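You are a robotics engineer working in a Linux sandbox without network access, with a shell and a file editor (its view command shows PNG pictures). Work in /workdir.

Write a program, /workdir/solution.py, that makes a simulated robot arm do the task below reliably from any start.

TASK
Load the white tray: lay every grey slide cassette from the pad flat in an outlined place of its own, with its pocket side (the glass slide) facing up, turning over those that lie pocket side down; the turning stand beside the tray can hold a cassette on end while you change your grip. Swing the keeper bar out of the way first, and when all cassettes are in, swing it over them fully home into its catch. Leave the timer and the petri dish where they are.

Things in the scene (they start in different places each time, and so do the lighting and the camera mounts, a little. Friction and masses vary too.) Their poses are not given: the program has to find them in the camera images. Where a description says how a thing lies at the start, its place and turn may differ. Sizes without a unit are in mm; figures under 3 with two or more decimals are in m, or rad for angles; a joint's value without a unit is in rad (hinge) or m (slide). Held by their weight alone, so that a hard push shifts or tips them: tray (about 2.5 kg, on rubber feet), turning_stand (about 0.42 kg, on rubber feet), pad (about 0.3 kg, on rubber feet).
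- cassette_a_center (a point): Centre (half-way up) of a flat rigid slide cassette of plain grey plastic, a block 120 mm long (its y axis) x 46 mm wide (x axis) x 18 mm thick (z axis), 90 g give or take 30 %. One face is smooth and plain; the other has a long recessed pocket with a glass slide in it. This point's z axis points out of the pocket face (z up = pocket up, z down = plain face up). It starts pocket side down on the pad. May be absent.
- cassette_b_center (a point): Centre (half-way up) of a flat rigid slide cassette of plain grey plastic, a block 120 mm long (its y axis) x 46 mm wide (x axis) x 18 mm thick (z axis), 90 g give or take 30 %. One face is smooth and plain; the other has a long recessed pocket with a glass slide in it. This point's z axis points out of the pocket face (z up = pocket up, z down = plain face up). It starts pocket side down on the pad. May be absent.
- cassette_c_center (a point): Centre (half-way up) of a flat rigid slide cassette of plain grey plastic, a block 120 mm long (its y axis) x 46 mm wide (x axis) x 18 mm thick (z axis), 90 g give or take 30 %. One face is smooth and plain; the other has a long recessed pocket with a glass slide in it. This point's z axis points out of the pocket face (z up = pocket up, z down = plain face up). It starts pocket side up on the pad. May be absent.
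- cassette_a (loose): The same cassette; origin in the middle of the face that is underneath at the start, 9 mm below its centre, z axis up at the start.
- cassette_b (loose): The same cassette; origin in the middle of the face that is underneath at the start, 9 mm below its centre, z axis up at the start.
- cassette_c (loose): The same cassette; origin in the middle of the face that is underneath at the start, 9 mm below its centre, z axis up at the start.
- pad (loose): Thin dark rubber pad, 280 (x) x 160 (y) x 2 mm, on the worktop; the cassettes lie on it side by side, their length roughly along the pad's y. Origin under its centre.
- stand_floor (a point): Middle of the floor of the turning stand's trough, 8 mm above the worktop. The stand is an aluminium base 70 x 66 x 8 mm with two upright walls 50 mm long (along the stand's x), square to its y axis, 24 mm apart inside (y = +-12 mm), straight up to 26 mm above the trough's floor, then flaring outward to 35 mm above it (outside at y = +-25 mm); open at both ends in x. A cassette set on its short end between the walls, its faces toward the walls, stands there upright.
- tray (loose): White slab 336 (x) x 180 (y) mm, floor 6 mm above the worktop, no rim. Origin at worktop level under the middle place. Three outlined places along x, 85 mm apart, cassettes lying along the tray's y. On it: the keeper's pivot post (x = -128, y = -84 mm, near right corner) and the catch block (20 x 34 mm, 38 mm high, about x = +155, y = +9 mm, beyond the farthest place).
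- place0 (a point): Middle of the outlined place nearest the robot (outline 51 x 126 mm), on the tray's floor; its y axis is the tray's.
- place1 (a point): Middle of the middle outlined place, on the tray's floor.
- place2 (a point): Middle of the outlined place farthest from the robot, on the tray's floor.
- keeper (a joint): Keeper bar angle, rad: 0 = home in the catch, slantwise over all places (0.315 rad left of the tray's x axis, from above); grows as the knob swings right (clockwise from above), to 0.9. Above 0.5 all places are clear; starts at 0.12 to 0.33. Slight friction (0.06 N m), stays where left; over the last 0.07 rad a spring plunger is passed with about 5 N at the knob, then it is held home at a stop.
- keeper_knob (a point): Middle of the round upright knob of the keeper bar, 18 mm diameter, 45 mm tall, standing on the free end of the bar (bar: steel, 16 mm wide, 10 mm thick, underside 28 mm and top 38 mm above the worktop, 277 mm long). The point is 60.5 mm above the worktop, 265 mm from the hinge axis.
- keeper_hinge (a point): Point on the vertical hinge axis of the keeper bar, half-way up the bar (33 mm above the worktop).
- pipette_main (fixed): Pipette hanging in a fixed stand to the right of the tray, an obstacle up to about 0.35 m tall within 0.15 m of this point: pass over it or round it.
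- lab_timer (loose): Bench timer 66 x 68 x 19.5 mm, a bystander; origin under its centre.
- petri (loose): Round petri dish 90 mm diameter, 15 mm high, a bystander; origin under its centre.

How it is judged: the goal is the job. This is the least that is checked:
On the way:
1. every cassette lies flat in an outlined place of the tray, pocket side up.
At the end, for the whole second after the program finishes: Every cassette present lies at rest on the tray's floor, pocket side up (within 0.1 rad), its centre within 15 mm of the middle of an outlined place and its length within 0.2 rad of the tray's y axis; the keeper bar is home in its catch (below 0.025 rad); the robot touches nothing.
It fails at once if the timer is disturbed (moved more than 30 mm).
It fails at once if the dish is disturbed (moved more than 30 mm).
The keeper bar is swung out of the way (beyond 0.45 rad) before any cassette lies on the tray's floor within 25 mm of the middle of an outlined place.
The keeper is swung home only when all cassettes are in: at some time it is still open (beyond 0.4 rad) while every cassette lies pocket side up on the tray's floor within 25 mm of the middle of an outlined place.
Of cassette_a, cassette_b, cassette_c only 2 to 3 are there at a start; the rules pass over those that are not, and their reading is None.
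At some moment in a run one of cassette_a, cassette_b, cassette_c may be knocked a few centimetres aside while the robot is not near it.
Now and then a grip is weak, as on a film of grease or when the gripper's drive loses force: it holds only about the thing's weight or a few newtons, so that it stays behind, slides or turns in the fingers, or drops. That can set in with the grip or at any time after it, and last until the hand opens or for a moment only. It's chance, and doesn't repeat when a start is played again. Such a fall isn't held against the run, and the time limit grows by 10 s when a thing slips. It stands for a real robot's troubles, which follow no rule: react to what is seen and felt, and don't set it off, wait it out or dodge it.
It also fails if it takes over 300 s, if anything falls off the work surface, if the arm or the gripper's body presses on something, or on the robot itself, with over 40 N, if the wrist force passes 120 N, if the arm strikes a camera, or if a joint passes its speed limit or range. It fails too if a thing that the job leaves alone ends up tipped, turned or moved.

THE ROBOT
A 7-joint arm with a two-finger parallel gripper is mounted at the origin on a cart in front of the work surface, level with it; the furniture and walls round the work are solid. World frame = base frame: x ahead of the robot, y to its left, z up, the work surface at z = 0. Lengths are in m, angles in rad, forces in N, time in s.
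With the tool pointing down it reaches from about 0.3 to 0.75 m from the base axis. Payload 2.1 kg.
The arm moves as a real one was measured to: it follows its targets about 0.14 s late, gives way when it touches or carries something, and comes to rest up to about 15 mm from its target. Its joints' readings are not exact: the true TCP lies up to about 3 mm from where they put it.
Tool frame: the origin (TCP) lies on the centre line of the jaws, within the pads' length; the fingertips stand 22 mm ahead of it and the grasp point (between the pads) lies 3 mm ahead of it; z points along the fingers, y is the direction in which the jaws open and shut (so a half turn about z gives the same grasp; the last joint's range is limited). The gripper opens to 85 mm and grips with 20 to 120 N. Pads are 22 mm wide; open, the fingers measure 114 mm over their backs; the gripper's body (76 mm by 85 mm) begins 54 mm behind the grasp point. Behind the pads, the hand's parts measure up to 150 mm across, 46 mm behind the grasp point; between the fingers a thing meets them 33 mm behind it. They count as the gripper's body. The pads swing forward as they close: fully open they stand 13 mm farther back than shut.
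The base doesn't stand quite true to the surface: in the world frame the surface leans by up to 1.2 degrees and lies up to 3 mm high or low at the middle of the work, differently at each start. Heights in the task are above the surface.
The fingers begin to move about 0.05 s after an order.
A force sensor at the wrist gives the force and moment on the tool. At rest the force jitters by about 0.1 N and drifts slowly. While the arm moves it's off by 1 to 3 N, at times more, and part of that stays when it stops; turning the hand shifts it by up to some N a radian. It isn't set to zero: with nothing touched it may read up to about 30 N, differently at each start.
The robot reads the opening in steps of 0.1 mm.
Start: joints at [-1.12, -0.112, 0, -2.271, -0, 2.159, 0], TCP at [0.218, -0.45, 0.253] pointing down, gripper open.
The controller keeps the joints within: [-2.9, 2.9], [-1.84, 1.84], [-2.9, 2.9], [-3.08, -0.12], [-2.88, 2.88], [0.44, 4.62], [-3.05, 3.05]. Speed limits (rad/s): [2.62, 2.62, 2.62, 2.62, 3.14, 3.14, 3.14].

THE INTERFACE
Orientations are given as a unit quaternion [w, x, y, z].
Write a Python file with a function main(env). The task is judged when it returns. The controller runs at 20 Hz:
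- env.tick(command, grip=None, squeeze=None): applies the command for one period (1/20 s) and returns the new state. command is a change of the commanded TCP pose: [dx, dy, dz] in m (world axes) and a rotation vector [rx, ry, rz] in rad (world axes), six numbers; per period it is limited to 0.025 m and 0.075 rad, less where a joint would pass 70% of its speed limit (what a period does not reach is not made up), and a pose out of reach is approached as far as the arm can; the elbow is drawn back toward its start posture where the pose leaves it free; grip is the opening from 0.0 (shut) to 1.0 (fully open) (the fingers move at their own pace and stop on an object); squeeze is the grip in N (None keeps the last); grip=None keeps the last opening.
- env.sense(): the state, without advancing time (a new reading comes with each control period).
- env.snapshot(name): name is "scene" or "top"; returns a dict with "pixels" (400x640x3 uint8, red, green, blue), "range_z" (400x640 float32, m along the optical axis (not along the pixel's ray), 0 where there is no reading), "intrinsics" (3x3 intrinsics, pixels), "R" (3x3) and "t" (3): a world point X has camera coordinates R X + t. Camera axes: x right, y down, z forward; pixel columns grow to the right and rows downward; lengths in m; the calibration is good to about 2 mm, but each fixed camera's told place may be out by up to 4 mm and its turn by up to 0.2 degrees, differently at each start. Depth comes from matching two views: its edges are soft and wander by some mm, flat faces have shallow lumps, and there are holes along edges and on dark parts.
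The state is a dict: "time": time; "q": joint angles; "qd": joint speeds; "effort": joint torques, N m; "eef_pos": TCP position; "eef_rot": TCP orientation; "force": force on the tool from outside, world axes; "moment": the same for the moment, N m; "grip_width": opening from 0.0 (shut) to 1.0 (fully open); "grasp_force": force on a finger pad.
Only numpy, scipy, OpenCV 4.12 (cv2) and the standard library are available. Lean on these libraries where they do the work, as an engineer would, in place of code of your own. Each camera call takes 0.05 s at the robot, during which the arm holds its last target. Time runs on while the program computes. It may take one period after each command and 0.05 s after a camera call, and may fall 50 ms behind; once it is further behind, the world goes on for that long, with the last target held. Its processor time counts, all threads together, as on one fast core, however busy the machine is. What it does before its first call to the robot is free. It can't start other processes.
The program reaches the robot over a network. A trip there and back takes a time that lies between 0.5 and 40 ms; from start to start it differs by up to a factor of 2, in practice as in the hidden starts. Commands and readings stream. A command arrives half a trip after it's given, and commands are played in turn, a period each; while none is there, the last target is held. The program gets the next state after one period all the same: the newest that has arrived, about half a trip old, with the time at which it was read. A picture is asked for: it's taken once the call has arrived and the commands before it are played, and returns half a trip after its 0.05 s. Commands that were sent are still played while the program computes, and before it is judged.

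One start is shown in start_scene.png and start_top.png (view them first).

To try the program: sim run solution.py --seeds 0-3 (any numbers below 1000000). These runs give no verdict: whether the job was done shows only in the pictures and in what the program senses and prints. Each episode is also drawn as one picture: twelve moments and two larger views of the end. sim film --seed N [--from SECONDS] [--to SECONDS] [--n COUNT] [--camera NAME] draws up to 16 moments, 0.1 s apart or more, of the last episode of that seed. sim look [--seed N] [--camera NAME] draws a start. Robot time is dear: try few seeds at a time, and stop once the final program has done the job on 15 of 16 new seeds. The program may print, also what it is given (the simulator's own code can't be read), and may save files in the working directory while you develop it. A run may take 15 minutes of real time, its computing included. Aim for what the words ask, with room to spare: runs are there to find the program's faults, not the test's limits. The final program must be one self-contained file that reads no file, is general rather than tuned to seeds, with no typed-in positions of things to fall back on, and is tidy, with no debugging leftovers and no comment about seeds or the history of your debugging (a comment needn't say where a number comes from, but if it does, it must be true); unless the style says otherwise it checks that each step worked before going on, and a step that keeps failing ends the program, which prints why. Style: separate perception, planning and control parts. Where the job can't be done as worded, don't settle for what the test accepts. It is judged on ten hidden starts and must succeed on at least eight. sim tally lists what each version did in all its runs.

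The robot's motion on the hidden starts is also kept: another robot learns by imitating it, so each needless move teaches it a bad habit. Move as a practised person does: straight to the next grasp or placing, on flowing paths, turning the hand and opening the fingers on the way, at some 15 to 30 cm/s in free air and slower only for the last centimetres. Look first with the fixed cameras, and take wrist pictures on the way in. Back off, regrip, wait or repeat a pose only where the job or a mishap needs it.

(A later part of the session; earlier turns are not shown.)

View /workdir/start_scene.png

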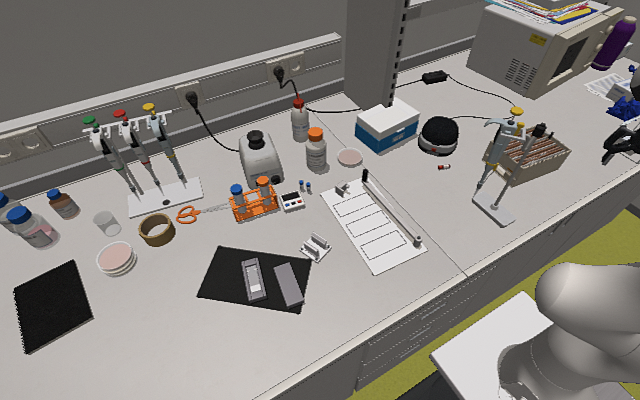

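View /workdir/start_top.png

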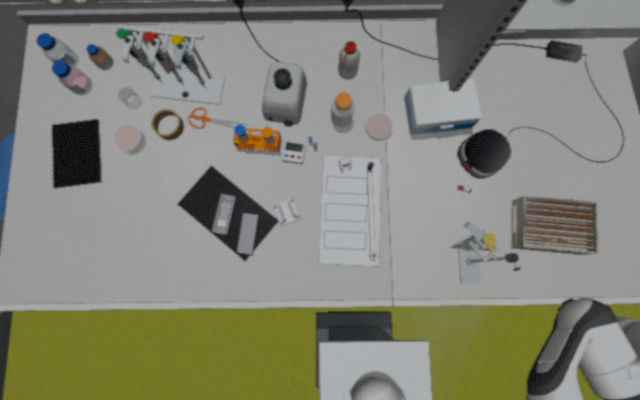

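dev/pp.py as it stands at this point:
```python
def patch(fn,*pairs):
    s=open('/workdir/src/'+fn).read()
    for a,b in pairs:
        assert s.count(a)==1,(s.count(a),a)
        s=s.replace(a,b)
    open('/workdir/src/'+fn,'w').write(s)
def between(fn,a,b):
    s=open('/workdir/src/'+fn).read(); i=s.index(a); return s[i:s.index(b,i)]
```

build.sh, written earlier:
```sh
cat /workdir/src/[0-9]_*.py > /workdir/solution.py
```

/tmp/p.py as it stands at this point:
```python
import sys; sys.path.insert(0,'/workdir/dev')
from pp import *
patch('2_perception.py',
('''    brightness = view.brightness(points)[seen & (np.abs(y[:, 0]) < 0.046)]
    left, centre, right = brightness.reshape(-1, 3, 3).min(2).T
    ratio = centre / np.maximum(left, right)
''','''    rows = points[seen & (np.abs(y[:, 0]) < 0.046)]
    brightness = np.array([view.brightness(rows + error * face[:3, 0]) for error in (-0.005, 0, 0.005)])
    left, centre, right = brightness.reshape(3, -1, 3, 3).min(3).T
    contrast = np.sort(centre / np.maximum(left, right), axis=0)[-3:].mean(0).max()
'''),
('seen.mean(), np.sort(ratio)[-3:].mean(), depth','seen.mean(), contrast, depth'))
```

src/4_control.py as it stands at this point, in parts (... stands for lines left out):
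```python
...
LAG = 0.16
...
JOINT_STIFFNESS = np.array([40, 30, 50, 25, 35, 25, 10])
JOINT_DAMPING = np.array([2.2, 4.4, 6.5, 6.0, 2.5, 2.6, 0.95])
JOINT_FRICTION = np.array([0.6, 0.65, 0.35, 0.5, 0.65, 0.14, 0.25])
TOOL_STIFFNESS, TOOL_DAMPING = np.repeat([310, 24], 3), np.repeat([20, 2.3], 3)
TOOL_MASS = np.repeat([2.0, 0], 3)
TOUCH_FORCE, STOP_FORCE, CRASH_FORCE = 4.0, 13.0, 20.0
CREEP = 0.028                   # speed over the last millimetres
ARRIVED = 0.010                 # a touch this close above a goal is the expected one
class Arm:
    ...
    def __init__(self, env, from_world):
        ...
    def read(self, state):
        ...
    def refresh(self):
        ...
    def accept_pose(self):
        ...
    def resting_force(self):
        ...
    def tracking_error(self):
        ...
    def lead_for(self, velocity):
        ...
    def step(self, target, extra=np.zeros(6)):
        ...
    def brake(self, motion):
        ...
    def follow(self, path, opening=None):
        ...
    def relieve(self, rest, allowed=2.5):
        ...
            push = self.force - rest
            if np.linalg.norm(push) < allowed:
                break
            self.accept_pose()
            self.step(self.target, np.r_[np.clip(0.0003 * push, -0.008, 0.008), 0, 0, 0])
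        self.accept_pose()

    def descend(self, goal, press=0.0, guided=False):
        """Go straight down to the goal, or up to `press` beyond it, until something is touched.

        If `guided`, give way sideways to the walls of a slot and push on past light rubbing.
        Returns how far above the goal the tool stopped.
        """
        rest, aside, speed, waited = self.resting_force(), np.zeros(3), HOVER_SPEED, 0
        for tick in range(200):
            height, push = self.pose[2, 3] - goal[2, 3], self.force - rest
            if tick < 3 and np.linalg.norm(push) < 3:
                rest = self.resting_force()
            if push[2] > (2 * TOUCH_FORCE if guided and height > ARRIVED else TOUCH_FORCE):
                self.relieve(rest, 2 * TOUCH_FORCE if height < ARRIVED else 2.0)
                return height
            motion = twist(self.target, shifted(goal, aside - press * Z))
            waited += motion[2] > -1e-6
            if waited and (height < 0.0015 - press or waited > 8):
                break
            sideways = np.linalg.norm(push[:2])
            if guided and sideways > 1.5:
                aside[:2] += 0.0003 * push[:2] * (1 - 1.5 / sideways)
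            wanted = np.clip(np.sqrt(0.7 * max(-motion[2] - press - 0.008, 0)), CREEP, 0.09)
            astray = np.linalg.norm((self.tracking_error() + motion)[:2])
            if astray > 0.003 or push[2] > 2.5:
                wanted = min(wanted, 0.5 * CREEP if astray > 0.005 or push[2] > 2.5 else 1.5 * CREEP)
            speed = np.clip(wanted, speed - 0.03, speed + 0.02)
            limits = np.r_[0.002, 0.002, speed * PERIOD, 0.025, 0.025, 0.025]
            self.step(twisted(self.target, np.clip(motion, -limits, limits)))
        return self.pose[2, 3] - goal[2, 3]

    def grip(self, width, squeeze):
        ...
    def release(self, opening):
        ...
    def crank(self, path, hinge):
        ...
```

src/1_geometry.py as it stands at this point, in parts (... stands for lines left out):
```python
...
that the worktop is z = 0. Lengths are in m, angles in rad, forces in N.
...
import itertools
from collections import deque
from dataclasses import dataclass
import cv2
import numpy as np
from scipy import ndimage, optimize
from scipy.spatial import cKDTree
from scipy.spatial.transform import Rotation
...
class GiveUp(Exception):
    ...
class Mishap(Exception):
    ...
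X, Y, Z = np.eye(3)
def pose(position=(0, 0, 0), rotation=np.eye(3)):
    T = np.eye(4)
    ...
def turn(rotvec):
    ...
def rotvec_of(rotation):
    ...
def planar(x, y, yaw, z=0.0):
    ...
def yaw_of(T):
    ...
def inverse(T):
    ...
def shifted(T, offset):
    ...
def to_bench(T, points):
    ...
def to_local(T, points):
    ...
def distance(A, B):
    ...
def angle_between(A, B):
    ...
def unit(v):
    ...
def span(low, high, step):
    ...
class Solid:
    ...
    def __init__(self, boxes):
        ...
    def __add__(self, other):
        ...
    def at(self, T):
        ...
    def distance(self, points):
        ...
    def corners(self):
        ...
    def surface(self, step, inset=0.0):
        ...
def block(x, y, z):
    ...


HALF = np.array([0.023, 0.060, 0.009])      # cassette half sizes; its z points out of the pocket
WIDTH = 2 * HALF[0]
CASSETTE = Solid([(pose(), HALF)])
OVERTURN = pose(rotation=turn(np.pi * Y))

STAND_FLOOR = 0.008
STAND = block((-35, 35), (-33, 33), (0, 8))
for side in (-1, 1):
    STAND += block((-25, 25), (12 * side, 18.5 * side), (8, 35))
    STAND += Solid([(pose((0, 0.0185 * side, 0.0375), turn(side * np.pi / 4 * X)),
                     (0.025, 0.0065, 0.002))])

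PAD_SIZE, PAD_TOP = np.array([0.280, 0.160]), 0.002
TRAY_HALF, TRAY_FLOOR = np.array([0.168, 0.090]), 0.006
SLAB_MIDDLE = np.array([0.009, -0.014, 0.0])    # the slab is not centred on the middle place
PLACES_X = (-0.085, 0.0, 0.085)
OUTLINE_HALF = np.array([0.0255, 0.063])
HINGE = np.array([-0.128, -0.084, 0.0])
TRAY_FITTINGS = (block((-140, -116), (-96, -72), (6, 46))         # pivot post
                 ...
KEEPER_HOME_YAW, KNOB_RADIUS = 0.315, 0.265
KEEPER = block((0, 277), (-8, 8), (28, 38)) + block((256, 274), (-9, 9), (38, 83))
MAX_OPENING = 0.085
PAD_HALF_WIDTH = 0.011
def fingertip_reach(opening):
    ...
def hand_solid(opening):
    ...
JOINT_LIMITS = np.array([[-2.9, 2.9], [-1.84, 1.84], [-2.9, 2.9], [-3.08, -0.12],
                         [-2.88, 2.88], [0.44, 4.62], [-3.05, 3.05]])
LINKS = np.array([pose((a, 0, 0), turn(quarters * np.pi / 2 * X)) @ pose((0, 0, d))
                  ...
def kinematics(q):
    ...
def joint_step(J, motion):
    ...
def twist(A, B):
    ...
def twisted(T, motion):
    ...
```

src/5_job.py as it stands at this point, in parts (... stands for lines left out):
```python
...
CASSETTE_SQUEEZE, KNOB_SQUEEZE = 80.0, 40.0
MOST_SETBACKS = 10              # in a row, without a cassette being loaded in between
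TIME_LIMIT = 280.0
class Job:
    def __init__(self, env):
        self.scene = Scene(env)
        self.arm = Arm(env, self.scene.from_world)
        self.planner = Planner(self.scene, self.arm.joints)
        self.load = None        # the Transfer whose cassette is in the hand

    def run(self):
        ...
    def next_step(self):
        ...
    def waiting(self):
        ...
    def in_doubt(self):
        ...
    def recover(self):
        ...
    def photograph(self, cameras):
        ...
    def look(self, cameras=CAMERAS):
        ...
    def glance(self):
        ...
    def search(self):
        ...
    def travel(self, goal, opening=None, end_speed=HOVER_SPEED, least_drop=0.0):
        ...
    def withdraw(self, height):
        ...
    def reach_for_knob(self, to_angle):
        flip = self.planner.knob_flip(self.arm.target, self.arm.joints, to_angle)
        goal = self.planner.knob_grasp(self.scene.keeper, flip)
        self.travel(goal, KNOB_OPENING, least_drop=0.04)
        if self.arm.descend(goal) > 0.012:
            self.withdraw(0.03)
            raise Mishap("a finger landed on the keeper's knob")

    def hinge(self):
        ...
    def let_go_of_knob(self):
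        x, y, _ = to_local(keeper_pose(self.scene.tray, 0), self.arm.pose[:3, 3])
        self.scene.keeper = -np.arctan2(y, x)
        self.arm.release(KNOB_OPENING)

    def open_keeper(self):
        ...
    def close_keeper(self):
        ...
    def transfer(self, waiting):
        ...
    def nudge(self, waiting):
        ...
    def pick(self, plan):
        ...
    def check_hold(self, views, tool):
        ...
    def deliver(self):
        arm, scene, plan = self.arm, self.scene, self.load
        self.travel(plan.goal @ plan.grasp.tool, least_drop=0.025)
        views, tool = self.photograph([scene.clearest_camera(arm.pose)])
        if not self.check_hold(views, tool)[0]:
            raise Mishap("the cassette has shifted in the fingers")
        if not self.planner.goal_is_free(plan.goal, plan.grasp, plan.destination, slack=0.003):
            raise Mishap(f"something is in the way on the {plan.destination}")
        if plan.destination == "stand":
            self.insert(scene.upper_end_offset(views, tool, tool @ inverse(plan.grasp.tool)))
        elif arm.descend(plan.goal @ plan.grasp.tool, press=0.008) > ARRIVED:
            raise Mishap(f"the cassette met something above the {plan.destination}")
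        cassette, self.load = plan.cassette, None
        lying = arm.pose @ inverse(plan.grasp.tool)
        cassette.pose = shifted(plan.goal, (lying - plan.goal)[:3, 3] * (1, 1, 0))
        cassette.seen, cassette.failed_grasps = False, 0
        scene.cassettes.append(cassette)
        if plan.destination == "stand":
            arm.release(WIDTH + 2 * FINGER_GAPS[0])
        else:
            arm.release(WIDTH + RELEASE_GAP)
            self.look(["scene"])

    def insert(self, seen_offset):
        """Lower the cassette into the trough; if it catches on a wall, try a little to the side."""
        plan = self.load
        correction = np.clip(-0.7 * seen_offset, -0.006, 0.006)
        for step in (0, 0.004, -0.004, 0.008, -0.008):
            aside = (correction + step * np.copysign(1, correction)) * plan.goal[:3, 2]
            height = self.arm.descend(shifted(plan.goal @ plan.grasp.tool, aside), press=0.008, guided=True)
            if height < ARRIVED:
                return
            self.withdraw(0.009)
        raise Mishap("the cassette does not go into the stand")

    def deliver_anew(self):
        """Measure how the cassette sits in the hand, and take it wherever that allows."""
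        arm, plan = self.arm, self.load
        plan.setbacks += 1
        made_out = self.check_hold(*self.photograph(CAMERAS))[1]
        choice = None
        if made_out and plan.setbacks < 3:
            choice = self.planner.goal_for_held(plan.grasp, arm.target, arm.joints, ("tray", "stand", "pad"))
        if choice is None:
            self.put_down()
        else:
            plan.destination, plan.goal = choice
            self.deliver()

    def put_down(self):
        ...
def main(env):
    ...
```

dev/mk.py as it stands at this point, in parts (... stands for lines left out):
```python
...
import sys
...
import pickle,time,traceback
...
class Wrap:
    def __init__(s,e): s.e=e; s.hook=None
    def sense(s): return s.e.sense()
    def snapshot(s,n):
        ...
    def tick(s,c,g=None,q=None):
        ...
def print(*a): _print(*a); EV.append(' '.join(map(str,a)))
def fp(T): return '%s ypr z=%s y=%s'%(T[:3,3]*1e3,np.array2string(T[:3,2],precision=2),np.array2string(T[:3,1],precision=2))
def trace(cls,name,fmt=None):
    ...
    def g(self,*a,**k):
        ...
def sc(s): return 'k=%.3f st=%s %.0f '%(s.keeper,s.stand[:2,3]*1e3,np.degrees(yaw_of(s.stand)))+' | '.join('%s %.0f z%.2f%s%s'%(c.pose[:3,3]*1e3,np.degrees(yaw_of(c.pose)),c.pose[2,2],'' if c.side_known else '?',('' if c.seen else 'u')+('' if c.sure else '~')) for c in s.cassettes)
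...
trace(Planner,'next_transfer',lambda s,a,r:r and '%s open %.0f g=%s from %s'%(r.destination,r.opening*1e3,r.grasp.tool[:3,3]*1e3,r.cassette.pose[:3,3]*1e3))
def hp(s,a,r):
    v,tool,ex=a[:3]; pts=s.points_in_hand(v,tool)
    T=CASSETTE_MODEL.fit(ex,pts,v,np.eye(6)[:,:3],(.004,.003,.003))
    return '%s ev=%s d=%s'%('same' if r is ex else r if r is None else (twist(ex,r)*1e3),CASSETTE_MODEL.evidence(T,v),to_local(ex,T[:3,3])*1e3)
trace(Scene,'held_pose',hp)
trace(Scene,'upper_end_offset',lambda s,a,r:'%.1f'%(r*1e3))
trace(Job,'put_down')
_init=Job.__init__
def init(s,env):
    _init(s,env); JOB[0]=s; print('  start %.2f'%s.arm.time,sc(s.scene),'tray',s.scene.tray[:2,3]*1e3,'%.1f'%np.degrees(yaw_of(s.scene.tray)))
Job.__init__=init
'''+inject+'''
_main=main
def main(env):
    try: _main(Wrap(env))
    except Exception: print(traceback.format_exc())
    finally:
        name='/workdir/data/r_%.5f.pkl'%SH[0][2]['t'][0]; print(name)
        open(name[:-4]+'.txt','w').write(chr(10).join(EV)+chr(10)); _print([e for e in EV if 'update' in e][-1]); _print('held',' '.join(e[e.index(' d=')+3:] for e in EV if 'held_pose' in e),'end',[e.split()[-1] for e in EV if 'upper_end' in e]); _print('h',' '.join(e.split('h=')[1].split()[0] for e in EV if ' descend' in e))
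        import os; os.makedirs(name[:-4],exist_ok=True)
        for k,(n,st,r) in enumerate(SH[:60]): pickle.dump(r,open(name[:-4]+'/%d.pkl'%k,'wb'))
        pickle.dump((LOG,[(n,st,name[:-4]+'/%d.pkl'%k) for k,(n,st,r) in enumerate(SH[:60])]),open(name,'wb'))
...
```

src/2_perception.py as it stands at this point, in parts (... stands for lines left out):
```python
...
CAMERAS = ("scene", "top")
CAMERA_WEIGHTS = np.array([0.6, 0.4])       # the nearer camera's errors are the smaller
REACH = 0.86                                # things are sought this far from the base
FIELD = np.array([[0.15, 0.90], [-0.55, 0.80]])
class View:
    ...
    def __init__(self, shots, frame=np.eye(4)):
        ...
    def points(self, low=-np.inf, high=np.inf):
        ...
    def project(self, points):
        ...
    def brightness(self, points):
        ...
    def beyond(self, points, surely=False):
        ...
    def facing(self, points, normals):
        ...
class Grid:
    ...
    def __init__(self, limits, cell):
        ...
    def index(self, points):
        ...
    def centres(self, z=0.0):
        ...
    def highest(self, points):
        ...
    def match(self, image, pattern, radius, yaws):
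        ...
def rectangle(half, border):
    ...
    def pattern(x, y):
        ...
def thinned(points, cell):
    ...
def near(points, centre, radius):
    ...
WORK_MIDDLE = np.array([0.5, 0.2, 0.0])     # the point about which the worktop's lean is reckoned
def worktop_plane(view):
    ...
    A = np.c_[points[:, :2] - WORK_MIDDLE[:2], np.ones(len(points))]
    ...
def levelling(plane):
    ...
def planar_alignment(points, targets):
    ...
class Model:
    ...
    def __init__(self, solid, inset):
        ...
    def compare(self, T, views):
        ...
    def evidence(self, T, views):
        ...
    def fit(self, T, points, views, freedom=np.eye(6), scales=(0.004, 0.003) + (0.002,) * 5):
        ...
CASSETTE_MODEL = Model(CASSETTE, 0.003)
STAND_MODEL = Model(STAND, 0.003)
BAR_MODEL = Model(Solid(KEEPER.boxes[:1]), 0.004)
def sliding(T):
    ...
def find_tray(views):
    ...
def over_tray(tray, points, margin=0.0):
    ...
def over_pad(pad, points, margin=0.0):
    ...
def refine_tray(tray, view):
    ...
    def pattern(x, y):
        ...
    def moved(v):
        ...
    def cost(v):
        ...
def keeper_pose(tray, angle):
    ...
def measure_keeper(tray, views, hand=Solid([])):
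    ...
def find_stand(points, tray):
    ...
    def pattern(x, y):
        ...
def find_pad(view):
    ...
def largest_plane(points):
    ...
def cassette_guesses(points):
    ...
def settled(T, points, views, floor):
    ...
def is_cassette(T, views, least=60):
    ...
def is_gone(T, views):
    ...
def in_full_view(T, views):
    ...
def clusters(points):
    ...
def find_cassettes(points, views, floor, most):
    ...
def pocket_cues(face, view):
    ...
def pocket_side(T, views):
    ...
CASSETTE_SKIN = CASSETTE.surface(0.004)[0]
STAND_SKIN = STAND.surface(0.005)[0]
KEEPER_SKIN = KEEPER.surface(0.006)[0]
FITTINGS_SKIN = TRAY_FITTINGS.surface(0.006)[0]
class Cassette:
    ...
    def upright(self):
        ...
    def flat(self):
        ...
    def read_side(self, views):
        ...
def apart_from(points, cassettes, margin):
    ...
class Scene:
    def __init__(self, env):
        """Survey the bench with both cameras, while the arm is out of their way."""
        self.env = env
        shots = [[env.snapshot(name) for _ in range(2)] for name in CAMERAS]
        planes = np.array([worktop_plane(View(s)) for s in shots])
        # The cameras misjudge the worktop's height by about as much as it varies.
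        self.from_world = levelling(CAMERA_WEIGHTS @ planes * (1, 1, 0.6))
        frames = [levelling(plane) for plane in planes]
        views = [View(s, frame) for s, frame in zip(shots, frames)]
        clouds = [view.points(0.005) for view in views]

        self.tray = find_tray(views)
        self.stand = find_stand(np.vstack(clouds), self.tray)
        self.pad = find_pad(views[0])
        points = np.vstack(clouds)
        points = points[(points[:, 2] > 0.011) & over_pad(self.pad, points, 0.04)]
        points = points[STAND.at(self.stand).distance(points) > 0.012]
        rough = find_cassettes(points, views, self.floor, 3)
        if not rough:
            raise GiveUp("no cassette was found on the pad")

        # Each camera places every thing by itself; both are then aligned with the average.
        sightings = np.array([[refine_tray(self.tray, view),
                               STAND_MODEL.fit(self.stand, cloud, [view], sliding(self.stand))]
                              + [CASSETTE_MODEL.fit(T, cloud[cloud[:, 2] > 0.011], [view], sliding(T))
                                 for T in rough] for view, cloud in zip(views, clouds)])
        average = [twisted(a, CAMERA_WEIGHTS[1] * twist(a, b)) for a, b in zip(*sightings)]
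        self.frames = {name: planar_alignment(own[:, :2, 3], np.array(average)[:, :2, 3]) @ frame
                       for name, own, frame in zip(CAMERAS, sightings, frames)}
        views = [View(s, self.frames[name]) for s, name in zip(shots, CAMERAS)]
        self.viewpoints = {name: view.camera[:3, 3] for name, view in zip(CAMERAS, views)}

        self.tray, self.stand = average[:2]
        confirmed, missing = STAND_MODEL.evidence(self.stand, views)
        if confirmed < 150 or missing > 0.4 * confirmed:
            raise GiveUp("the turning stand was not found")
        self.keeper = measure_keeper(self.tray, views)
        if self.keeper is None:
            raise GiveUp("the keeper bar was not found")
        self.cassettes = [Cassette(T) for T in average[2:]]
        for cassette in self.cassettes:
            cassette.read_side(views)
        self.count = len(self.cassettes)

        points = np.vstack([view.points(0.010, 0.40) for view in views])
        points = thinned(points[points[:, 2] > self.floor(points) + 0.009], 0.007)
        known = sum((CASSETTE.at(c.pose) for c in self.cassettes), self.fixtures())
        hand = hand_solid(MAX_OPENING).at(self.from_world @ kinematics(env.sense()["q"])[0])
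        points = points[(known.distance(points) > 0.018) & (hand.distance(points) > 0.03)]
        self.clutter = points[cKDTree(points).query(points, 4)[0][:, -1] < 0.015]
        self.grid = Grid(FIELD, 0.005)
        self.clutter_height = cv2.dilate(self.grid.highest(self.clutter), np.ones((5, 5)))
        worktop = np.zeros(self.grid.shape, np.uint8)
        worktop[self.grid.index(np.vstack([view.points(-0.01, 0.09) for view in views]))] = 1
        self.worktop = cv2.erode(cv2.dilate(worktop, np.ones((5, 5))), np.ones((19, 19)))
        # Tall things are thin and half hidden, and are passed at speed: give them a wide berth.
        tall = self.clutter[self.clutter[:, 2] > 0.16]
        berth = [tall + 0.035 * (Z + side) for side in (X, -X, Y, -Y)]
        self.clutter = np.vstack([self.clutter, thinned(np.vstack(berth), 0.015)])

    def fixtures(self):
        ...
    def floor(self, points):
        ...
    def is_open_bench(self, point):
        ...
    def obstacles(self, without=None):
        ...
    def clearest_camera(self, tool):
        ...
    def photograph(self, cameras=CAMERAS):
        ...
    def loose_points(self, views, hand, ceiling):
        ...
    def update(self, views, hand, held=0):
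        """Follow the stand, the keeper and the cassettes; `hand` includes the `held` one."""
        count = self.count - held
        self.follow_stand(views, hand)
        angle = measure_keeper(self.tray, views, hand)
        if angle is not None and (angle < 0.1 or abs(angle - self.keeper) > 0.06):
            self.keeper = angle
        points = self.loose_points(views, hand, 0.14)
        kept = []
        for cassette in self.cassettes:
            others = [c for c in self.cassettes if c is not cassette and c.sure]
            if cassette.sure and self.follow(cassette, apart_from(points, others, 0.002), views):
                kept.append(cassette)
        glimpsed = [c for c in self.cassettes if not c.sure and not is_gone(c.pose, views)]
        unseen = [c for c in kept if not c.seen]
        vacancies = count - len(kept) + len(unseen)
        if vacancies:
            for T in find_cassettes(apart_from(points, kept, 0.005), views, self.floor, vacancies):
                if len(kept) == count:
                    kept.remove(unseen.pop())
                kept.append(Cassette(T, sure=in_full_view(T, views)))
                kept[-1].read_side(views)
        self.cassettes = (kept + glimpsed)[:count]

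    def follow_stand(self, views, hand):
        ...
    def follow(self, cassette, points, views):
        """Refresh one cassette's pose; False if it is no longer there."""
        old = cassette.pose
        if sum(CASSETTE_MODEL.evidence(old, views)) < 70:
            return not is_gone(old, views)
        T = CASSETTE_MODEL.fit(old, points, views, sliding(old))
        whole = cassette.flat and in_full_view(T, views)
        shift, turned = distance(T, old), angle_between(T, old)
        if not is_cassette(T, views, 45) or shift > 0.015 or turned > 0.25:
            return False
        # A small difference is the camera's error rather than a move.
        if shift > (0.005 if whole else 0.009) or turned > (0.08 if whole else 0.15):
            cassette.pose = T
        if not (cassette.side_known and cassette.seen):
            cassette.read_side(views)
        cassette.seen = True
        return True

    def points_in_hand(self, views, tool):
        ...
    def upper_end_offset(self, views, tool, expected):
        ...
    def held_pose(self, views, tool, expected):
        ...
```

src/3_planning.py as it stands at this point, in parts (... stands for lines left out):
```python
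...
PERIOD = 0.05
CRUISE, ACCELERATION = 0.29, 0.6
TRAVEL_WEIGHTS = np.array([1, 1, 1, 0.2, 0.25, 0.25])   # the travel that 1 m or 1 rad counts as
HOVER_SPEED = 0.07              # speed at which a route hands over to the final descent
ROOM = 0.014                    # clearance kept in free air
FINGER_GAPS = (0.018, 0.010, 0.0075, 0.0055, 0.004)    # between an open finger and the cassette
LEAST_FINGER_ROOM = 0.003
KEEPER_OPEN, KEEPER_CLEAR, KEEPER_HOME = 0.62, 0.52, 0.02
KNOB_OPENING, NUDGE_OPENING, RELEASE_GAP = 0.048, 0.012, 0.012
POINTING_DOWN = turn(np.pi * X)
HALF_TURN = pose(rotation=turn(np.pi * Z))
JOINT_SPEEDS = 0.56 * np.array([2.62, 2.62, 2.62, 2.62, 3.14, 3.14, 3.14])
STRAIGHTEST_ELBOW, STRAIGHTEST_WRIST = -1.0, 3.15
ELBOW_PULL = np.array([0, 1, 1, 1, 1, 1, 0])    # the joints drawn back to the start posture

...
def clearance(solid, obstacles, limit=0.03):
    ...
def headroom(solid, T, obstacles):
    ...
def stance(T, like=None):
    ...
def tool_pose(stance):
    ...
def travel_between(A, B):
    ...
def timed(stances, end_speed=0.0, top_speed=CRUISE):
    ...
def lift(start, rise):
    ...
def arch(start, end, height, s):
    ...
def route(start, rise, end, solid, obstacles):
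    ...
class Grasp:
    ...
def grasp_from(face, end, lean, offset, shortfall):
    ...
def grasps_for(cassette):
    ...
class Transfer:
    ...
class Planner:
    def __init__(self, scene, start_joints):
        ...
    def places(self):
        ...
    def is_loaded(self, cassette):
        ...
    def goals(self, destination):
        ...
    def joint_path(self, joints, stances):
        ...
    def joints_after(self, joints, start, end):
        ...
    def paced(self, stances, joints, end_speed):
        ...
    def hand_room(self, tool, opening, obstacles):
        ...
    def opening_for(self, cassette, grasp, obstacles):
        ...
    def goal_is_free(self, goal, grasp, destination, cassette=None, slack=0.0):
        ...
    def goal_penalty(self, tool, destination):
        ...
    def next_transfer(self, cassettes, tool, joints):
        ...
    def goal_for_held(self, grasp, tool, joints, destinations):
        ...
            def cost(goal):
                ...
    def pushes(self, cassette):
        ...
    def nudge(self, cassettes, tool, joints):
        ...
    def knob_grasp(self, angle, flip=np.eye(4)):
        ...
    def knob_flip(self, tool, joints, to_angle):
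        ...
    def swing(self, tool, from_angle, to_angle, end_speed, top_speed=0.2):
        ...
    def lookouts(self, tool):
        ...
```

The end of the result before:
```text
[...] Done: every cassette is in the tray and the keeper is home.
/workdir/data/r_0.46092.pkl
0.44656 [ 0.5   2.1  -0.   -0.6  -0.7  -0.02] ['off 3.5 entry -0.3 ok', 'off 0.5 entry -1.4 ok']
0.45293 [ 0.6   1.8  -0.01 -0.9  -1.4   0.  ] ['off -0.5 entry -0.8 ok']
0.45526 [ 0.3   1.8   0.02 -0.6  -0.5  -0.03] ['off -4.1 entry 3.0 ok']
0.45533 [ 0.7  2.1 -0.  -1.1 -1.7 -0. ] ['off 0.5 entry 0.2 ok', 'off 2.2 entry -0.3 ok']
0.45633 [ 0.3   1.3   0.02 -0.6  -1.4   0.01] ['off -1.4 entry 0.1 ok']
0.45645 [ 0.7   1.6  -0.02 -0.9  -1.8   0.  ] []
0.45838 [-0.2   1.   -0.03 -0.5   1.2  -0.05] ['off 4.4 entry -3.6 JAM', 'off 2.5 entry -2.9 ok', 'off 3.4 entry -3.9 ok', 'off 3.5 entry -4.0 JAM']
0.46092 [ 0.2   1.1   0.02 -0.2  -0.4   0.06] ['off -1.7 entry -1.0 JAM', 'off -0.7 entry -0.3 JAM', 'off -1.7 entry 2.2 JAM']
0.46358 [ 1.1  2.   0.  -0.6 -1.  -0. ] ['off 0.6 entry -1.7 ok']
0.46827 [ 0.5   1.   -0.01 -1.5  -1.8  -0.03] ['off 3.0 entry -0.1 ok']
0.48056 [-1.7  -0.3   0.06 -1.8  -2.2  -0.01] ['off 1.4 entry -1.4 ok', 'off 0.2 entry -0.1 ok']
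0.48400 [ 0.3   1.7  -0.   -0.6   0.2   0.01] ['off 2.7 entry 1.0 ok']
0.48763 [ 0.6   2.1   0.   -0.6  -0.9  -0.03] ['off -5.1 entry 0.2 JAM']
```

```bash
cd /workdir && export OMP_NUM_THREADS=1 OPENBLAS_NUM_THREADS=1 && cat > /tmp/p.py <<'E'
import sys; sys.path.insert(0,'/workdir/dev')
from pp import *
old=between('4_control.py','    def descend','    def grip')
patch('4_control.py',(old,'''    def descend(self, goal, press=0.0, across=None):
        """Go straight down to the goal, or up to `press` beyond it, until something is touched.

        If the way leads into a slot, `across` points from its middle to one wall: the arm then
        gives way to the walls. Returns how far above the goal the tool stopped.
        """
        rest, aside, speed, waited = self.resting_force(), np.zeros(3), HOVER_SPEED, 0
        for tick in range(200):
            height, push = self.pose[2, 3] - goal[2, 3], self.force - rest
            if tick < 3 and np.linalg.norm(push) < 3:
                rest = self.resting_force()
            if push[2] > TOUCH_FORCE:
                if across is not None and height > ARRIVED and self.slide_into_slot(across, rest):
                    aside, speed = (self.pose - goal)[:3, 3] * (1, 1, 0), CREEP
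                    continue
                self.relieve(rest, 2 * TOUCH_FORCE if height < ARRIVED else 2.0)
                return height
            motion = twist(self.target, shifted(goal, aside - press * Z))
            waited += motion[2] > -1e-6
            if waited and (height < 0.0015 - press or waited > 8):
                break
            wanted = np.clip(np.sqrt(0.7 * max(-motion[2] - press - 0.008, 0)), CREEP, 0.09)
            astray = np.linalg.norm((self.tracking_error() + motion)[:2])
            if across is not None:
                aside += 0.0003 * (push @ across - np.clip(push @ across, -1.5, 1.5)) * across
                wanted = min(wanted, 0.05 if height > SLOT_DEPTH - 0.003 else 0.07)
            if astray > 0.003 or push[2] > 2.5:
                wanted = min(wanted, 0.5 * CREEP if astray > 0.005 or push[2] > 2.5 else 1.5 * CREEP)
            speed = np.clip(wanted, speed - 0.03, speed + 0.02)
            limits = np.r_[0.002, 0.002, speed * PERIOD, 0.025, 0.025, 0.025]
            self.step(twisted(self.target, np.clip(motion, -limits, limits)))
        return self.pose[2, 3] - goal[2, 3]

    def slide_into_slot(self, across, rest):
        """Caught on the rim of a slot, slide across it under a light load; True once it gives."""
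        caught = lowest = self.pose[2, 3]
        way = across * np.copysign(1, (self.force - rest) @ (across - 0.1 * Z))
        for _ in range(80):
            push, height = self.force - rest, self.pose[2, 3]
            lowest = min(lowest, height)
            self.accept_pose()
            if height < caught - 0.004:
                return True
            if push @ way < (-2.5 if height > lowest + 0.002 else -4.5):
                way = -way
            lift = np.clip(0.0004 * (push[2] - 3.5), -0.001, 0.003)
            self.step(self.target, np.r_[0.0012 * way + lift * Z, 0, 0, 0])
        return False

'''.replace('lift =','rise =').replace('lift * Z','rise * Z')))
patch('1_geometry.py',('STAND_FLOOR = 0.008\n','STAND_FLOOR, SLOT_DEPTH = 0.008, 0.026\n'))
old=between('5_job.py','    def insert','    def deliver_anew')
patch('5_job.py',(old,''),
('''        if plan.destination == "stand":
            self.insert(scene.upper_end_offset(views, tool, tool @ inverse(plan.grasp.tool)))
        elif arm.descend(plan.goal @ plan.grasp.tool, press=0.008) > ARRIVED:
''','''        goal, across = plan.goal @ plan.grasp.tool, None
        if plan.destination == "stand":
            # The camera and the joints are about equally wrong: aim between what they say.
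            offset = scene.upper_end_offset(views, tool, tool @ inverse(plan.grasp.tool))
            goal = shifted(goal, np.clip(-offset / 2, -0.004, 0.004) * plan.goal[:3, 2])
            across = plan.goal[:3, 2] * -np.sign(plan.goal[:3, 2] @ goal[:3, 2])
        if arm.descend(goal, press=0.008, across=across) > ARRIVED:
'''))
s=open('/workdir/dev/mk.py').read()
s=s.replace("trace(Job,'put_down')","trace(Job,'put_down')\ntrace(Arm,'slide_into_slot',lambda s,a,r:r)").replace("_print('h',","_print([e for e in EV if 'slide_into' in e]); _print('h',")
open('/workdir/dev/mk.py','w').write(s)
E
python3 /tmp/p.py && sh dev/build.sh && python3 dev/mk.py && sim run dev/traced.py --seeds 11-12
```

```text
seed 11: ran (66.58 s, 1.34 s of it while the program computed)
  peaks (forces smoothed over 0.04 s; joint_speed as a share of its limit): {'wrist_N': 20.54, 'joint_speed': 0.55}
  printed:
      start 0.54 k=0.309 st=[557.7 218.8] 30 [358.2 240.8  11. ] -96 z-1.00 | [423.2 317.4  11. ] 87 z1.00 | [480.  382.7  11. ] -101 z-1.00 tray [525.4  52.4] 2.2
    50.1 s: a finger landed on the keeper's knob
    51.9 s: a finger landed on the keeper's knob
    53.8 s: a finger landed on the keeper's knob
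    55.4 s: a finger landed on the keeper's knob
    56.9 s: a finger landed on the keeper's knob
    58.5 s: a finger landed on the keeper's knob
    60.0 s: a finger landed on the keeper's knob
    61.8 s: a finger landed on the keeper's knob
    63.7 s: a finger landed on the keeper's knob
    65.3 s: a finger landed on the keeper's knob
    Stopped: too many setbacks in a row, the last: a finger landed on the keeper's knob
    /workdir/data/r_0.45838.pkl
      63.81-63.81 update km=0.63 k=0.671 st=[557.7 218.8] 30 [604.1  50.6  15. ] -178 z1.00 | [521.6  56.   15. ] -177 z1.00 | [440.7  48.5  15. ] -178 z1.00
    held [-3.7 -6.6 -1.1] [ 2.7 -3.3 -1.9] [ 5.2  0.5 -2.5] [ 5.4 -3.1 -1.5] [ 3.  -3.3 -2.1] [ 2.  -0.4 -3.1] end ['-3.2', '-2.7']
    []
    h 1.5 1.1 -1.3 0.6 -4.6 1.3 -2.9 1.2 -0.3 0.7 -4.3 0.9 1.0 34.6 32.7 33.4 33.5 32.9 33.5 34.4 32.9 33.4 33.6
seed 12: ran (45.45 s, 0.81 s of it while the program computed)
  peaks (forces smoothed over 0.04 s; joint_speed as a share of its limit): {'wrist_N': 8.88, 'joint_speed': 0.57}
  printed:
      start 0.56 k=0.278 st=[564.1 274.4] 18 [529.4 457.9  11. ] -99 z-1.00 | [478.2 388.8  11. ] -95 z-1.00 tray [537.8  60.7] 1.5
    Done: every cassette is in the tray and the keeper is home.
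    /workdir/data/r_0.46092.pkl
      44.08-44.08 update km=-0.003 k=-0.003 st=[564.1 274.4] 18 [539.4  59.   15. ] 1 z1.00 | [622.   61.1  15. ] 1 z1.00
    held [-3.4 -1.8  2.8] [ 1.3  0.7 -2.2] [-5.  -2.2  0.9] [-1.5  2.7 -5.6] end ['2.1', '0.9']
    []
    h 1.3 1.3 -0.9 0.9 -1.7 0.9 -1.7 0.4 1.0 0.9
seed 11 drawn, picture: /workdir/pics/film_28_11.png
seed 12 drawn, picture: /workdir/pics/film_28_12.png
2 run
```

```bash
cd /workdir && cut -c1-170 data/r_0.45838.txt | head -70; grep -h "km=" data/r_0.4*.txt | awk '{print $3,$4}' | tr '\n' ';' | sed 's/km=//g; s/k=//g' | fold -w 200
```

View /workdir/pics/film_28_11.png

```text
  start 0.54 k=0.309 st=[557.7 218.8] 30 [358.2 240.8  11. ] -96 z-1.00 | [423.2 317.4  11. ] 87 z1.00 | [480.  382.7  11. ] -101 z-1.00 tray [525.4  52.4] 2.2
  4.51-5.31 descend h=1.5 off=[ 0.7 -1.5]
  5.66-6.66 crank False
  6.83-6.83 update km=0.647 k=0.608 st=[557.7 218.8] 30 [358.2 240.8  11. ] -96 z-1.00 | [423.2 317.4  11. ] 87 z1.00 | [480.  382.7  11. ] -101 z-1.00
  6.83-6.83 next_transfer tray open 66 g=[ 0.   0.  12.4] from [423.2 317.4  11. ]
  9.57-9.57 update km=9 k=0.608 st=[557.7 218.8] 30 [358.2 240.8  11. ] -96 z-1.00 | [423.2 317.4  11. ] 87 z1.00 | [480.  382.7  11. ] -101 z-1.00
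  9.57-10.38 descend h=1.1 off=[-0.  -0.2]
  12.78-12.78 held_pose same ev=(155, 2) d=[-3.7 -6.6 -1.1]
  12.78-12.78 update km=9 k=0.608 st=[557.7 218.8] 30 [358.2 240.8  11. ] -96 z-1.00 | [480.  382.7  11. ] -101 z-1.00
  12.78-13.73 descend h=-1.3 off=[ 0.2 -0. ]
  13.89-13.89 update km=9 k=0.608 st=[557.7 218.8] 30 [358.2 240.8  11. ] -96 z-1.00 | [480.  382.7  11. ] -101 z-1.00 | [440.6  49.1  15. ] 2 z1.00
  13.89-13.89 next_transfer stand open 66 g=[  0.  -13.9 -14.5] from [358.2 240.8  11. ]
  16.18-16.18 update km=0.651 k=0.608 st=[557.7 218.8] 30 [358.2 240.8  11. ] -96 z-1.00 | [480.  382.7  11. ] -101 z-1.00 | [436.7  44.5  15. ] 0 z1.00
  16.18-16.93 descend h=0.6 off=[-1.3 -1. ]
  19.49-19.49 held_pose same ev=(16, 4) d=[ 2.7 -3.3 -1.9]
  19.49-19.49 update km=0.63 k=0.608 st=[557.7 218.8] 30 [480.  382.7  11. ] -101 z-1.00 | [436.7  44.5  15. ] 0 z1.00
  19.49-19.49 upper_end_offset -3.2
  19.49-21.09 descend h=-4.6 off=[ 1.5 -0.3]
  21.19-21.19 next_transfer tray open 82 g=[  0.  -13.9  14.5] from [560.2 217.1  68. ]
  23.30-23.30 update km=0.652 k=0.608 st=[557.7 218.8] 30 [480.  382.7  11. ] -101 z-1.00 | [436.7  44.5  15. ] 0 z1.00 | [560.2 217.1  68. ] -150 z-0.00
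  23.30-24.05 descend h=1.3 off=[-1.1  1.4]
  26.92-26.92 held_pose same ev=(140, 0) d=[ 5.2  0.5 -2.5]
  26.92-26.92 update km=0.634 k=0.608 st=[557.7 218.8] 30 [480.  382.7  11. ] -101 z-1.00 | [486.6  52.1  15. ] 180 z1.00
  26.92-28.19 descend h=-2.9 off=[ 1.7 -1.4]
  28.35-28.35 update km=9 k=0.608 st=[557.7 218.8] 30 [480.  382.7  11. ] -101 z-1.00 | [486.6  52.1  15. ] 180 z1.00 | [609.1  54.   15. ] -178 z1.00u
  28.35-28.35 next_transfer tray open 66 g=[ 0.   0.  12.4] from [486.6  52.1  15. ]
  30.19-30.19 update km=9 k=0.608 st=[557.7 218.8] 30 [480.  382.7  11. ] -101 z-1.00 | [486.6  52.1  15. ] 180 z1.00 | [609.1  54.   15. ] -178 z1.00
  30.19-30.84 descend h=1.2 off=[-2.6 -0.3]
  31.90-31.90 held_pose same ev=(168, 1) d=[ 5.4 -3.1 -1.5]
  31.90-31.90 update km=9 k=0.608 st=[557.7 218.8] 30 [480.  382.7  11. ] -101 z-1.00 | [604.1  50.6  15. ] -178 z1.00
  31.90-32.65 descend h=-0.3 off=[0.2 0.5]
  32.81-32.81 update km=9 k=0.608 st=[557.7 218.8] 30 [480.  382.7  11. ] -101 z-1.00 | [604.1  50.6  15. ] -178 z1.00 | [525.6  52.9  15. ] -178 z1.00
  32.81-32.81 next_transfer stand open 66 g=[  0.  -13.9 -14.5] from [480.  382.7  11. ]
  35.27-35.27 update km=0.649 k=0.608 st=[557.7 218.8] 30 [480.  382.7  11. ] -101 z-1.00 | [604.1  50.6  15. ] -178 z1.00 | [521.6  56.   15. ] -177 z1.00
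  35.27-35.98 descend h=0.7 off=[-1.3 -0.9]
  38.48-38.48 held_pose same ev=(17, 1) d=[ 3.  -3.3 -2.1]
  38.48-38.48 update km=0.671 k=0.671 st=[557.7 218.8] 30 [604.1  50.6  15. ] -178 z1.00 | [521.6  56.   15. ] -177 z1.00
  38.48-38.48 upper_end_offset -2.7
  38.48-40.08 descend h=-4.3 off=[ 1.2 -0.4]
  40.18-40.18 next_transfer tray open 82 g=[  0.  -13.9  14.5] from [559.7 217.3  68. ]
  42.29-42.29 update km=0.648 k=0.671 st=[557.7 218.8] 30 [604.1  50.6  15. ] -178 z1.00 | [521.6  56.   15. ] -177 z1.00 | [559.7 217.3  68. ] -150 z-0.00
  42.29-43.04 descend h=0.9 off=[-0.9  1.4]
  45.95-45.95 held_pose same ev=(142, 1) d=[ 2.  -0.4 -3.1]
  45.95-45.95 update km=0.629 k=0.671 st=[557.7 218.8] 30 [604.1  50.6  15. ] -178 z1.00 | [521.6  56.   15. ] -177 z1.00
  45.95-46.85 descend h=1.0 off=[ 0.3 -0.5]
  47.02-47.02 update km=9 k=0.671 st=[557.7 218.8] 30 [604.1  50.6  15. ] -178 z1.00 | [521.6  56.   15. ] -177 z1.00 | [440.7  48.5  15. ] -178 z1.00u
  49.17-49.47 descend h=34.6 off=[-1.6 -2.4]
50.1 s: a finger landed on the keeper's knob
  50.18-50.18 update km=0.635 k=0.671 st=[557.7 218.8] 30 [604.1  50.6  15. ] -178 z1.00 | [521.6  56.   15. ] -177 z1.00 | [440.7  48.5  15. ] -178 z1.00
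  50.64-51.29 descend h=32.7 off=[-1.2  0.8]
51.9 s: a finger landed on the keeper's knob
  52.01-52.01 update km=0.628 k=0.671 st=[557.7 218.8] 30 [604.1  50.6  15. ] -178 z1.00 | [521.6  56.   15. ] -177 z1.00 | [440.7  48.5  15. ] -178 z1.00
  52.48-53.17 descend h=33.4 off=[-2.7  1.5]
53.8 s: a finger landed on the keeper's knob
  53.89-53.89 update km=0.633 k=0.671 st=[557.7 218.8] 30 [604.1  50.6  15. ] -178 z1.00 | [521.6  56.   15. ] -177 z1.00 | [440.7  48.5  15. ] -178 z1.00
  54.35-54.80 descend h=33.5 off=[-1.9  1.5]
55.4 s: a finger landed on the keeper's knob
  55.52-55.52 update km=0.62 k=0.671 st=[557.7 218.8] 30 [604.1  50.6  15. ] -178 z1.00 | [521.6  56.   15. ] -177 z1.00 | [440.7  48.5  15. ] -178 z1.00
  55.98-56.33 descend h=32.9 off=[-0.1  0.2]
56.9 s: a finger landed on the keeper's knob
  57.05-57.05 update km=0.631 k=0.671 st=[557.7 218.8] 30 [604.1  50.6  15. ] -178 z1.00 | [521.6  56.   15. ] -177 z1.00 | [440.7  48.5  15. ] -178 z1.00
  57.52-57.87 descend h=33.5 off=[-1.7  0.5]
58.5 s: a finger landed on the keeper's knob
  58.58-58.58 update km=0.632 k=0.671 st=[557.7 218.8] 30 [604.1  50.6  15. ] -178 z1.00 | [521.6  56.   15. ] -177 z1.00 | [440.7  48.5  15. ] -178 z1.00
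  59.04-59.39 descend h=34.4 off=[-2.   0.5]
60.0 s: a finger landed on the keeper's knob
  60.11-60.11 update km=0.622 k=0.671 st=[557.7 218.8] 30 [604.1  50.6  15. ] -178 z1.00 | [521.6  56.   15. ] -177 z1.00 | [440.7  48.5  15. ] -178 z1.00
  60.58-61.23 descend h=32.9 off=[-1.1  0.5]
61.8 s: a finger landed on the keeper's knob
  61.93-61.93 update km=0.629 k=0.671 st=[557.7 218.8] 30 [604.1  50.6  15. ] -178 z1.00 | [521.6  56.   15. ] -177 z1.00 | [440.7  48.5  15. ] -178 z1.00
0.633 0.611;9 0.611;0.611 0.611;9 0.611;0.607 0.611;9 0.611;9 0.611;9 0.611;0.615 0.611;0.622 0.611;0.637 0.611;9 0.611;9 0.611;9 0.611;0.645 0.611;-0.017 -0.017;0.638 0.605;0.632 0.605;0.606 0.605;9 
0.605;0.633 0.605;9 0.605;9 0.605;9 0.605;9 0.605;0.633 0.605;-0.007 -0.007;0.627 0.607;0.638 0.607;0.631 0.607;9 0.607;9 0.607;0.633 0.607;9 0.607;9 0.607;9 0.607;0.627 0.607;-0.01 -0.010;0.642 0.608
;9 0.608;9 0.608;9 0.608;0.62 0.608;0.632 0.608;0.613 0.608;0.631 0.608;0.634 0.608;9 0.608;9 0.608;9 0.608;0.643 0.608;-0.007 -0.007;0.647 0.608;9 0.608;9 0.608;9 0.608;0.651 0.608;0.63 0.608;0.652 0
.608;0.634 0.608;9 0.608;9 0.608;9 0.608;9 0.608;0.649 0.608;0.671 0.671;0.648 0.671;0.629 0.671;9 0.671;0.635 0.671;0.628 0.671;0.633 0.671;0.62 0.671;0.631 0.671;0.632 0.671;0.622 0.671;0.629 0.671;
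0.63 0.671;0.651 0.609;0.604 0.609;0.612 0.609;0.649 0.609;0.631 0.609;9 0.609;0.621 0.609;0.626 0.609;0.644 0.609;0.622 0.609;9 0.609;0.649 0.609;-0.003 -0.003;0.623 0.610;0.637 0.610;0.609 0.610;9 0
.610;0.625 0.610;9 0.610;9 0.610;9 0.610;9 0.610;0.607 0.610;0.634 0.610;0.617 0.610;0.615 0.610;9 0.610;0.641 0.610;0.644 0.610;9 0.610;9 0.610;9 0.610;0.637 0.610;-0.011 -0.011;0.638 0.608;0.643 0.6
08;9 0.608;0.618 0.608;0.646 0.608;9 0.608;0.649 0.608;-0.006 -0.006;0.629 0.608;9 0.608;9 0.608;0.623 0.608;9 0.608;9 0.608;0.626 0.608;-0.016 -0.016;0.635 0.607;9 0.607;9 0.607;0.644 0.607;0.636 0.6
07;9 0.607;0.64 0.607;-0.008 -0.008;
```

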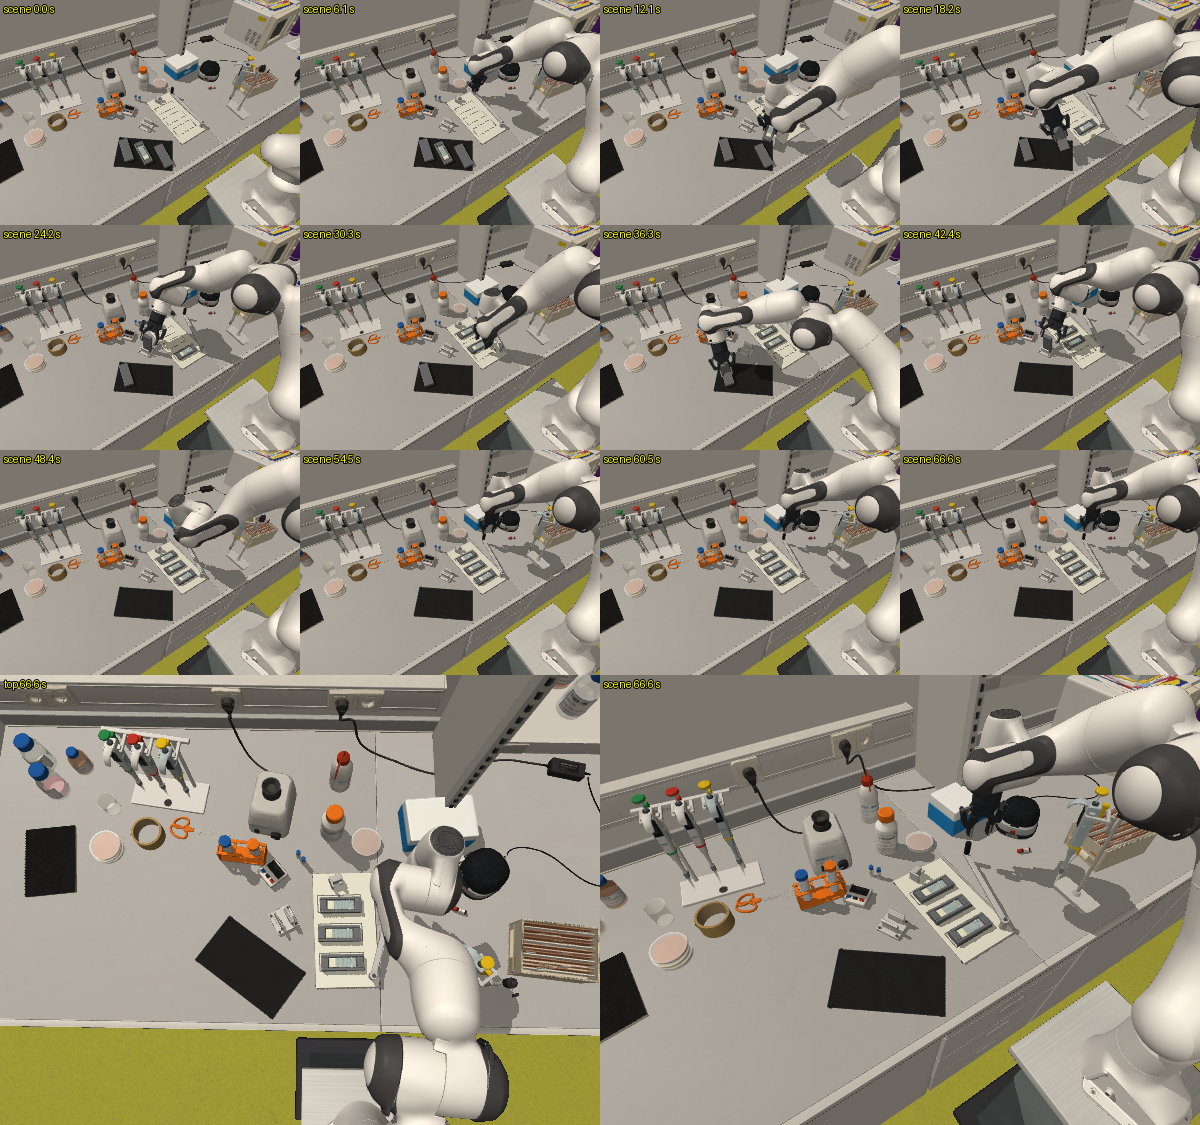

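```bash
cd /workdir && export OMP_NUM_THREADS=1 OPENBLAS_NUM_THREADS=1 && cat > /tmp/p.py <<'E'
import sys; sys.path.insert(0,'/workdir/dev')
from pp import *
patch('2_perception.py',
('''        if angle is not None and (angle < 0.1 or abs(angle - self.keeper) > 0.06):
''','''        if angle is not None and (not self.keeper_felt or angle < 0.1 or abs(angle - self.keeper) > 0.12):
'''),
('''        self.keeper = measure_keeper(self.tray, views)
''','''        self.keeper = measure_keeper(self.tray, views)
        self.keeper_felt = False        # the hand on the knob gives the angle better than a camera
'''),
('''        if shift > (0.005 if whole else 0.009) or turned > (0.08 if whole else 0.15):
''','''        if shift > (0.005 if whole else 0.009) or turned > (0.08 if whole else 0.15) or cassette.failed_grasps:
'''))
patch('3_planning.py',('= 0.048, 0.012, 0.012','= 0.058, 0.012, 0.012'))
patch('5_job.py',('''        self.travel(goal, KNOB_OPENING, least_drop=0.04)
        if self.arm.descend(goal) > 0.012:
            self.withdraw(0.03)
''','''        self.travel(goal, self.knob_opening, least_drop=0.04)
        if self.arm.descend(goal) > 0.012:
            self.scene.keeper_felt, self.knob_opening = False, MAX_OPENING
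            self.withdraw(0.03)
'''),
('''        self.load = None        # the Transfer whose cassette is in the hand
''','''        self.load = None        # the Transfer whose cassette is in the hand
        self.knob_opening = KNOB_OPENING
'''),
('self.scene.keeper = -np.arctan2(y, x)','self.scene.keeper, self.scene.keeper_felt = -np.arctan2(y, x), True'))
E
python3 /tmp/p.py && sh dev/build.sh && cat > dev/inj.py <<'E'
ST={'n':0,'t':0,'was':False,'left':0}
def HOOK(c,g,q):
    j=JOB[0]; held=j.load is not None
    if 'plan' not in ST:
        r=np.random.default_rng(int(SH[0][2]['t'][0]*1e6)); ST['plan']={int(k):int(r.integers(3,48)) for k in r.choice([1,2,3,4],2,replace=False)}; print('inject',ST['plan'])
    if held and not ST['was']: ST['n']+=1; ST['t']=0
    ST['was']=held; ST['t']+=1
    if held and ST['plan'].get(ST['n'])==ST['t']: ST['left']=5; print('%.1f drop'%j.arm.time,j.load.destination,j.arm.pose[:3,3]*1e3)
    if ST['left']: ST['left']-=1; g=0.57
    return c,g,q
E
python3 dev/mk.py dev/inj.py && sim run dev/traced.py --seeds 13-15
```

```text
seed 13: ran (44.93 s, 1.05 s of it while the program computed)
  peaks (forces smoothed over 0.04 s; joint_speed as a share of its limit): {'wrist_N': 9.89, 'joint_speed': 0.56}
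  printed:
      start 0.53 k=0.201 st=[484.7 206.1] 43 [471.  469.9  11. ] 94 z1.00 | [394.8 308.7  11. ] -87 z-1.00 tray [529.9  62.5] -3.9
    inject {3: 15, 4: 14}
    26.4 drop tray [476.3 450.9  62.4]
    27.0 s: the fingers lost their hold
    30.2 drop tray [483.6 411.3  58.7]
    30.9 s: the fingers lost their hold
    Done: every cassette is in the tray and the keeper is home.
    /workdir/data/r_0.45294.pkl
      43.51-43.51 update km=-0.011 k=-0.011 st=[484.7 206.1] 43 [447.5  67.4  15. ] 176 z1.00 | [529.6  63.   15. ] 176 z1.00
    held [ 4.3  1.1 -0.9] [ 4.7 -1.   1.7] [ 1.3  1.5 -0.9] end ['0.4']
    []
    h 1.1 1.2 -3.0 1.0 -5.0 0.8 0.4 0.4 -1.6 1.5
seed 14: ran (42.19 s, 1.0 s of it while the program computed)
  peaks (forces smoothed over 0.04 s; joint_speed as a share of its limit): {'wrist_N': 11.9, 'joint_speed': 0.56}
  printed:
      start 0.47 k=0.168 st=[557.4 226. ] 22 [481.8 334.6  11. ] 70 z1.00 | [542.5 402.1  11. ] -100 z-1.00 tray [545.7  68.9] 3.6
    inject {1: 27, 3: 38}
    12.1 drop tray [471.9 186.3  84.3]
    12.7 s: the fingers lost their hold
    22.8 drop stand [541.4 294.2 161. ]
    23.4 s: the cassette has shifted in the fingers
    Done: every cassette is in the tray and the keeper is home.
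    /workdir/data/r_0.47414.pkl
      40.82-40.82 update km=-0.001 k=-0.001 st=[557.4 226. ] 22 [460.2  63.4  15. ] 4 z1.00 | [546.   69.3  15. ] 4 z1.00
    held [ 0.3 -0.1 -0.1] [  0.5 -14.5   4.9] [-0.2 -9.4  0. ] [-0.8 -1.3  0.4] end []
    []
    h 0.9 0.9 1.3 -1.0 1.4 7.7 1.0 -0.9 0.9
seed 15: ran (36.11 s, 0.8 s of it while the program computed)
  peaks (forces smoothed over 0.04 s; joint_speed as a share of its limit): {'wrist_N': 13.51, 'joint_speed': 0.58}
  printed:
      start 0.52 k=0.219 st=[488.2 301.3] 27 [452.2 485.7  11. ] -91 z-1.00 | [396.5 412.5  11. ] 87 z1.00 tray [542.8 -61.7] -3.3
    inject {2: 34, 4: 47}
    20.7 drop stand [456.  393.8 168.6]
    21.3 s: the fingers lost their hold
    Done: every cassette is in the tray and the keeper is home.
    /workdir/data/r_0.44817.pkl
      34.73-34.73 update km=-0.008 k=-0.008 st=[488.2 301.3] 27 [457.8 -56.5  15. ] 177 z1.00 | [542.6 -61.2  15. ] -3 z1.00
    held [ 1.9  7.6 -1.9] [-2.  -3.7 -3.2] end []
    []
    h 1.5 1.2 0.4 1.3 0.7 -0.1 0.7
seed 13 drawn, picture: /workdir/pics/film_31_13.png
seed 14 drawn, picture: /workdir/pics/film_31_14.png
seed 15 drawn, picture: /workdir/pics/film_31_15.png
3 run
```

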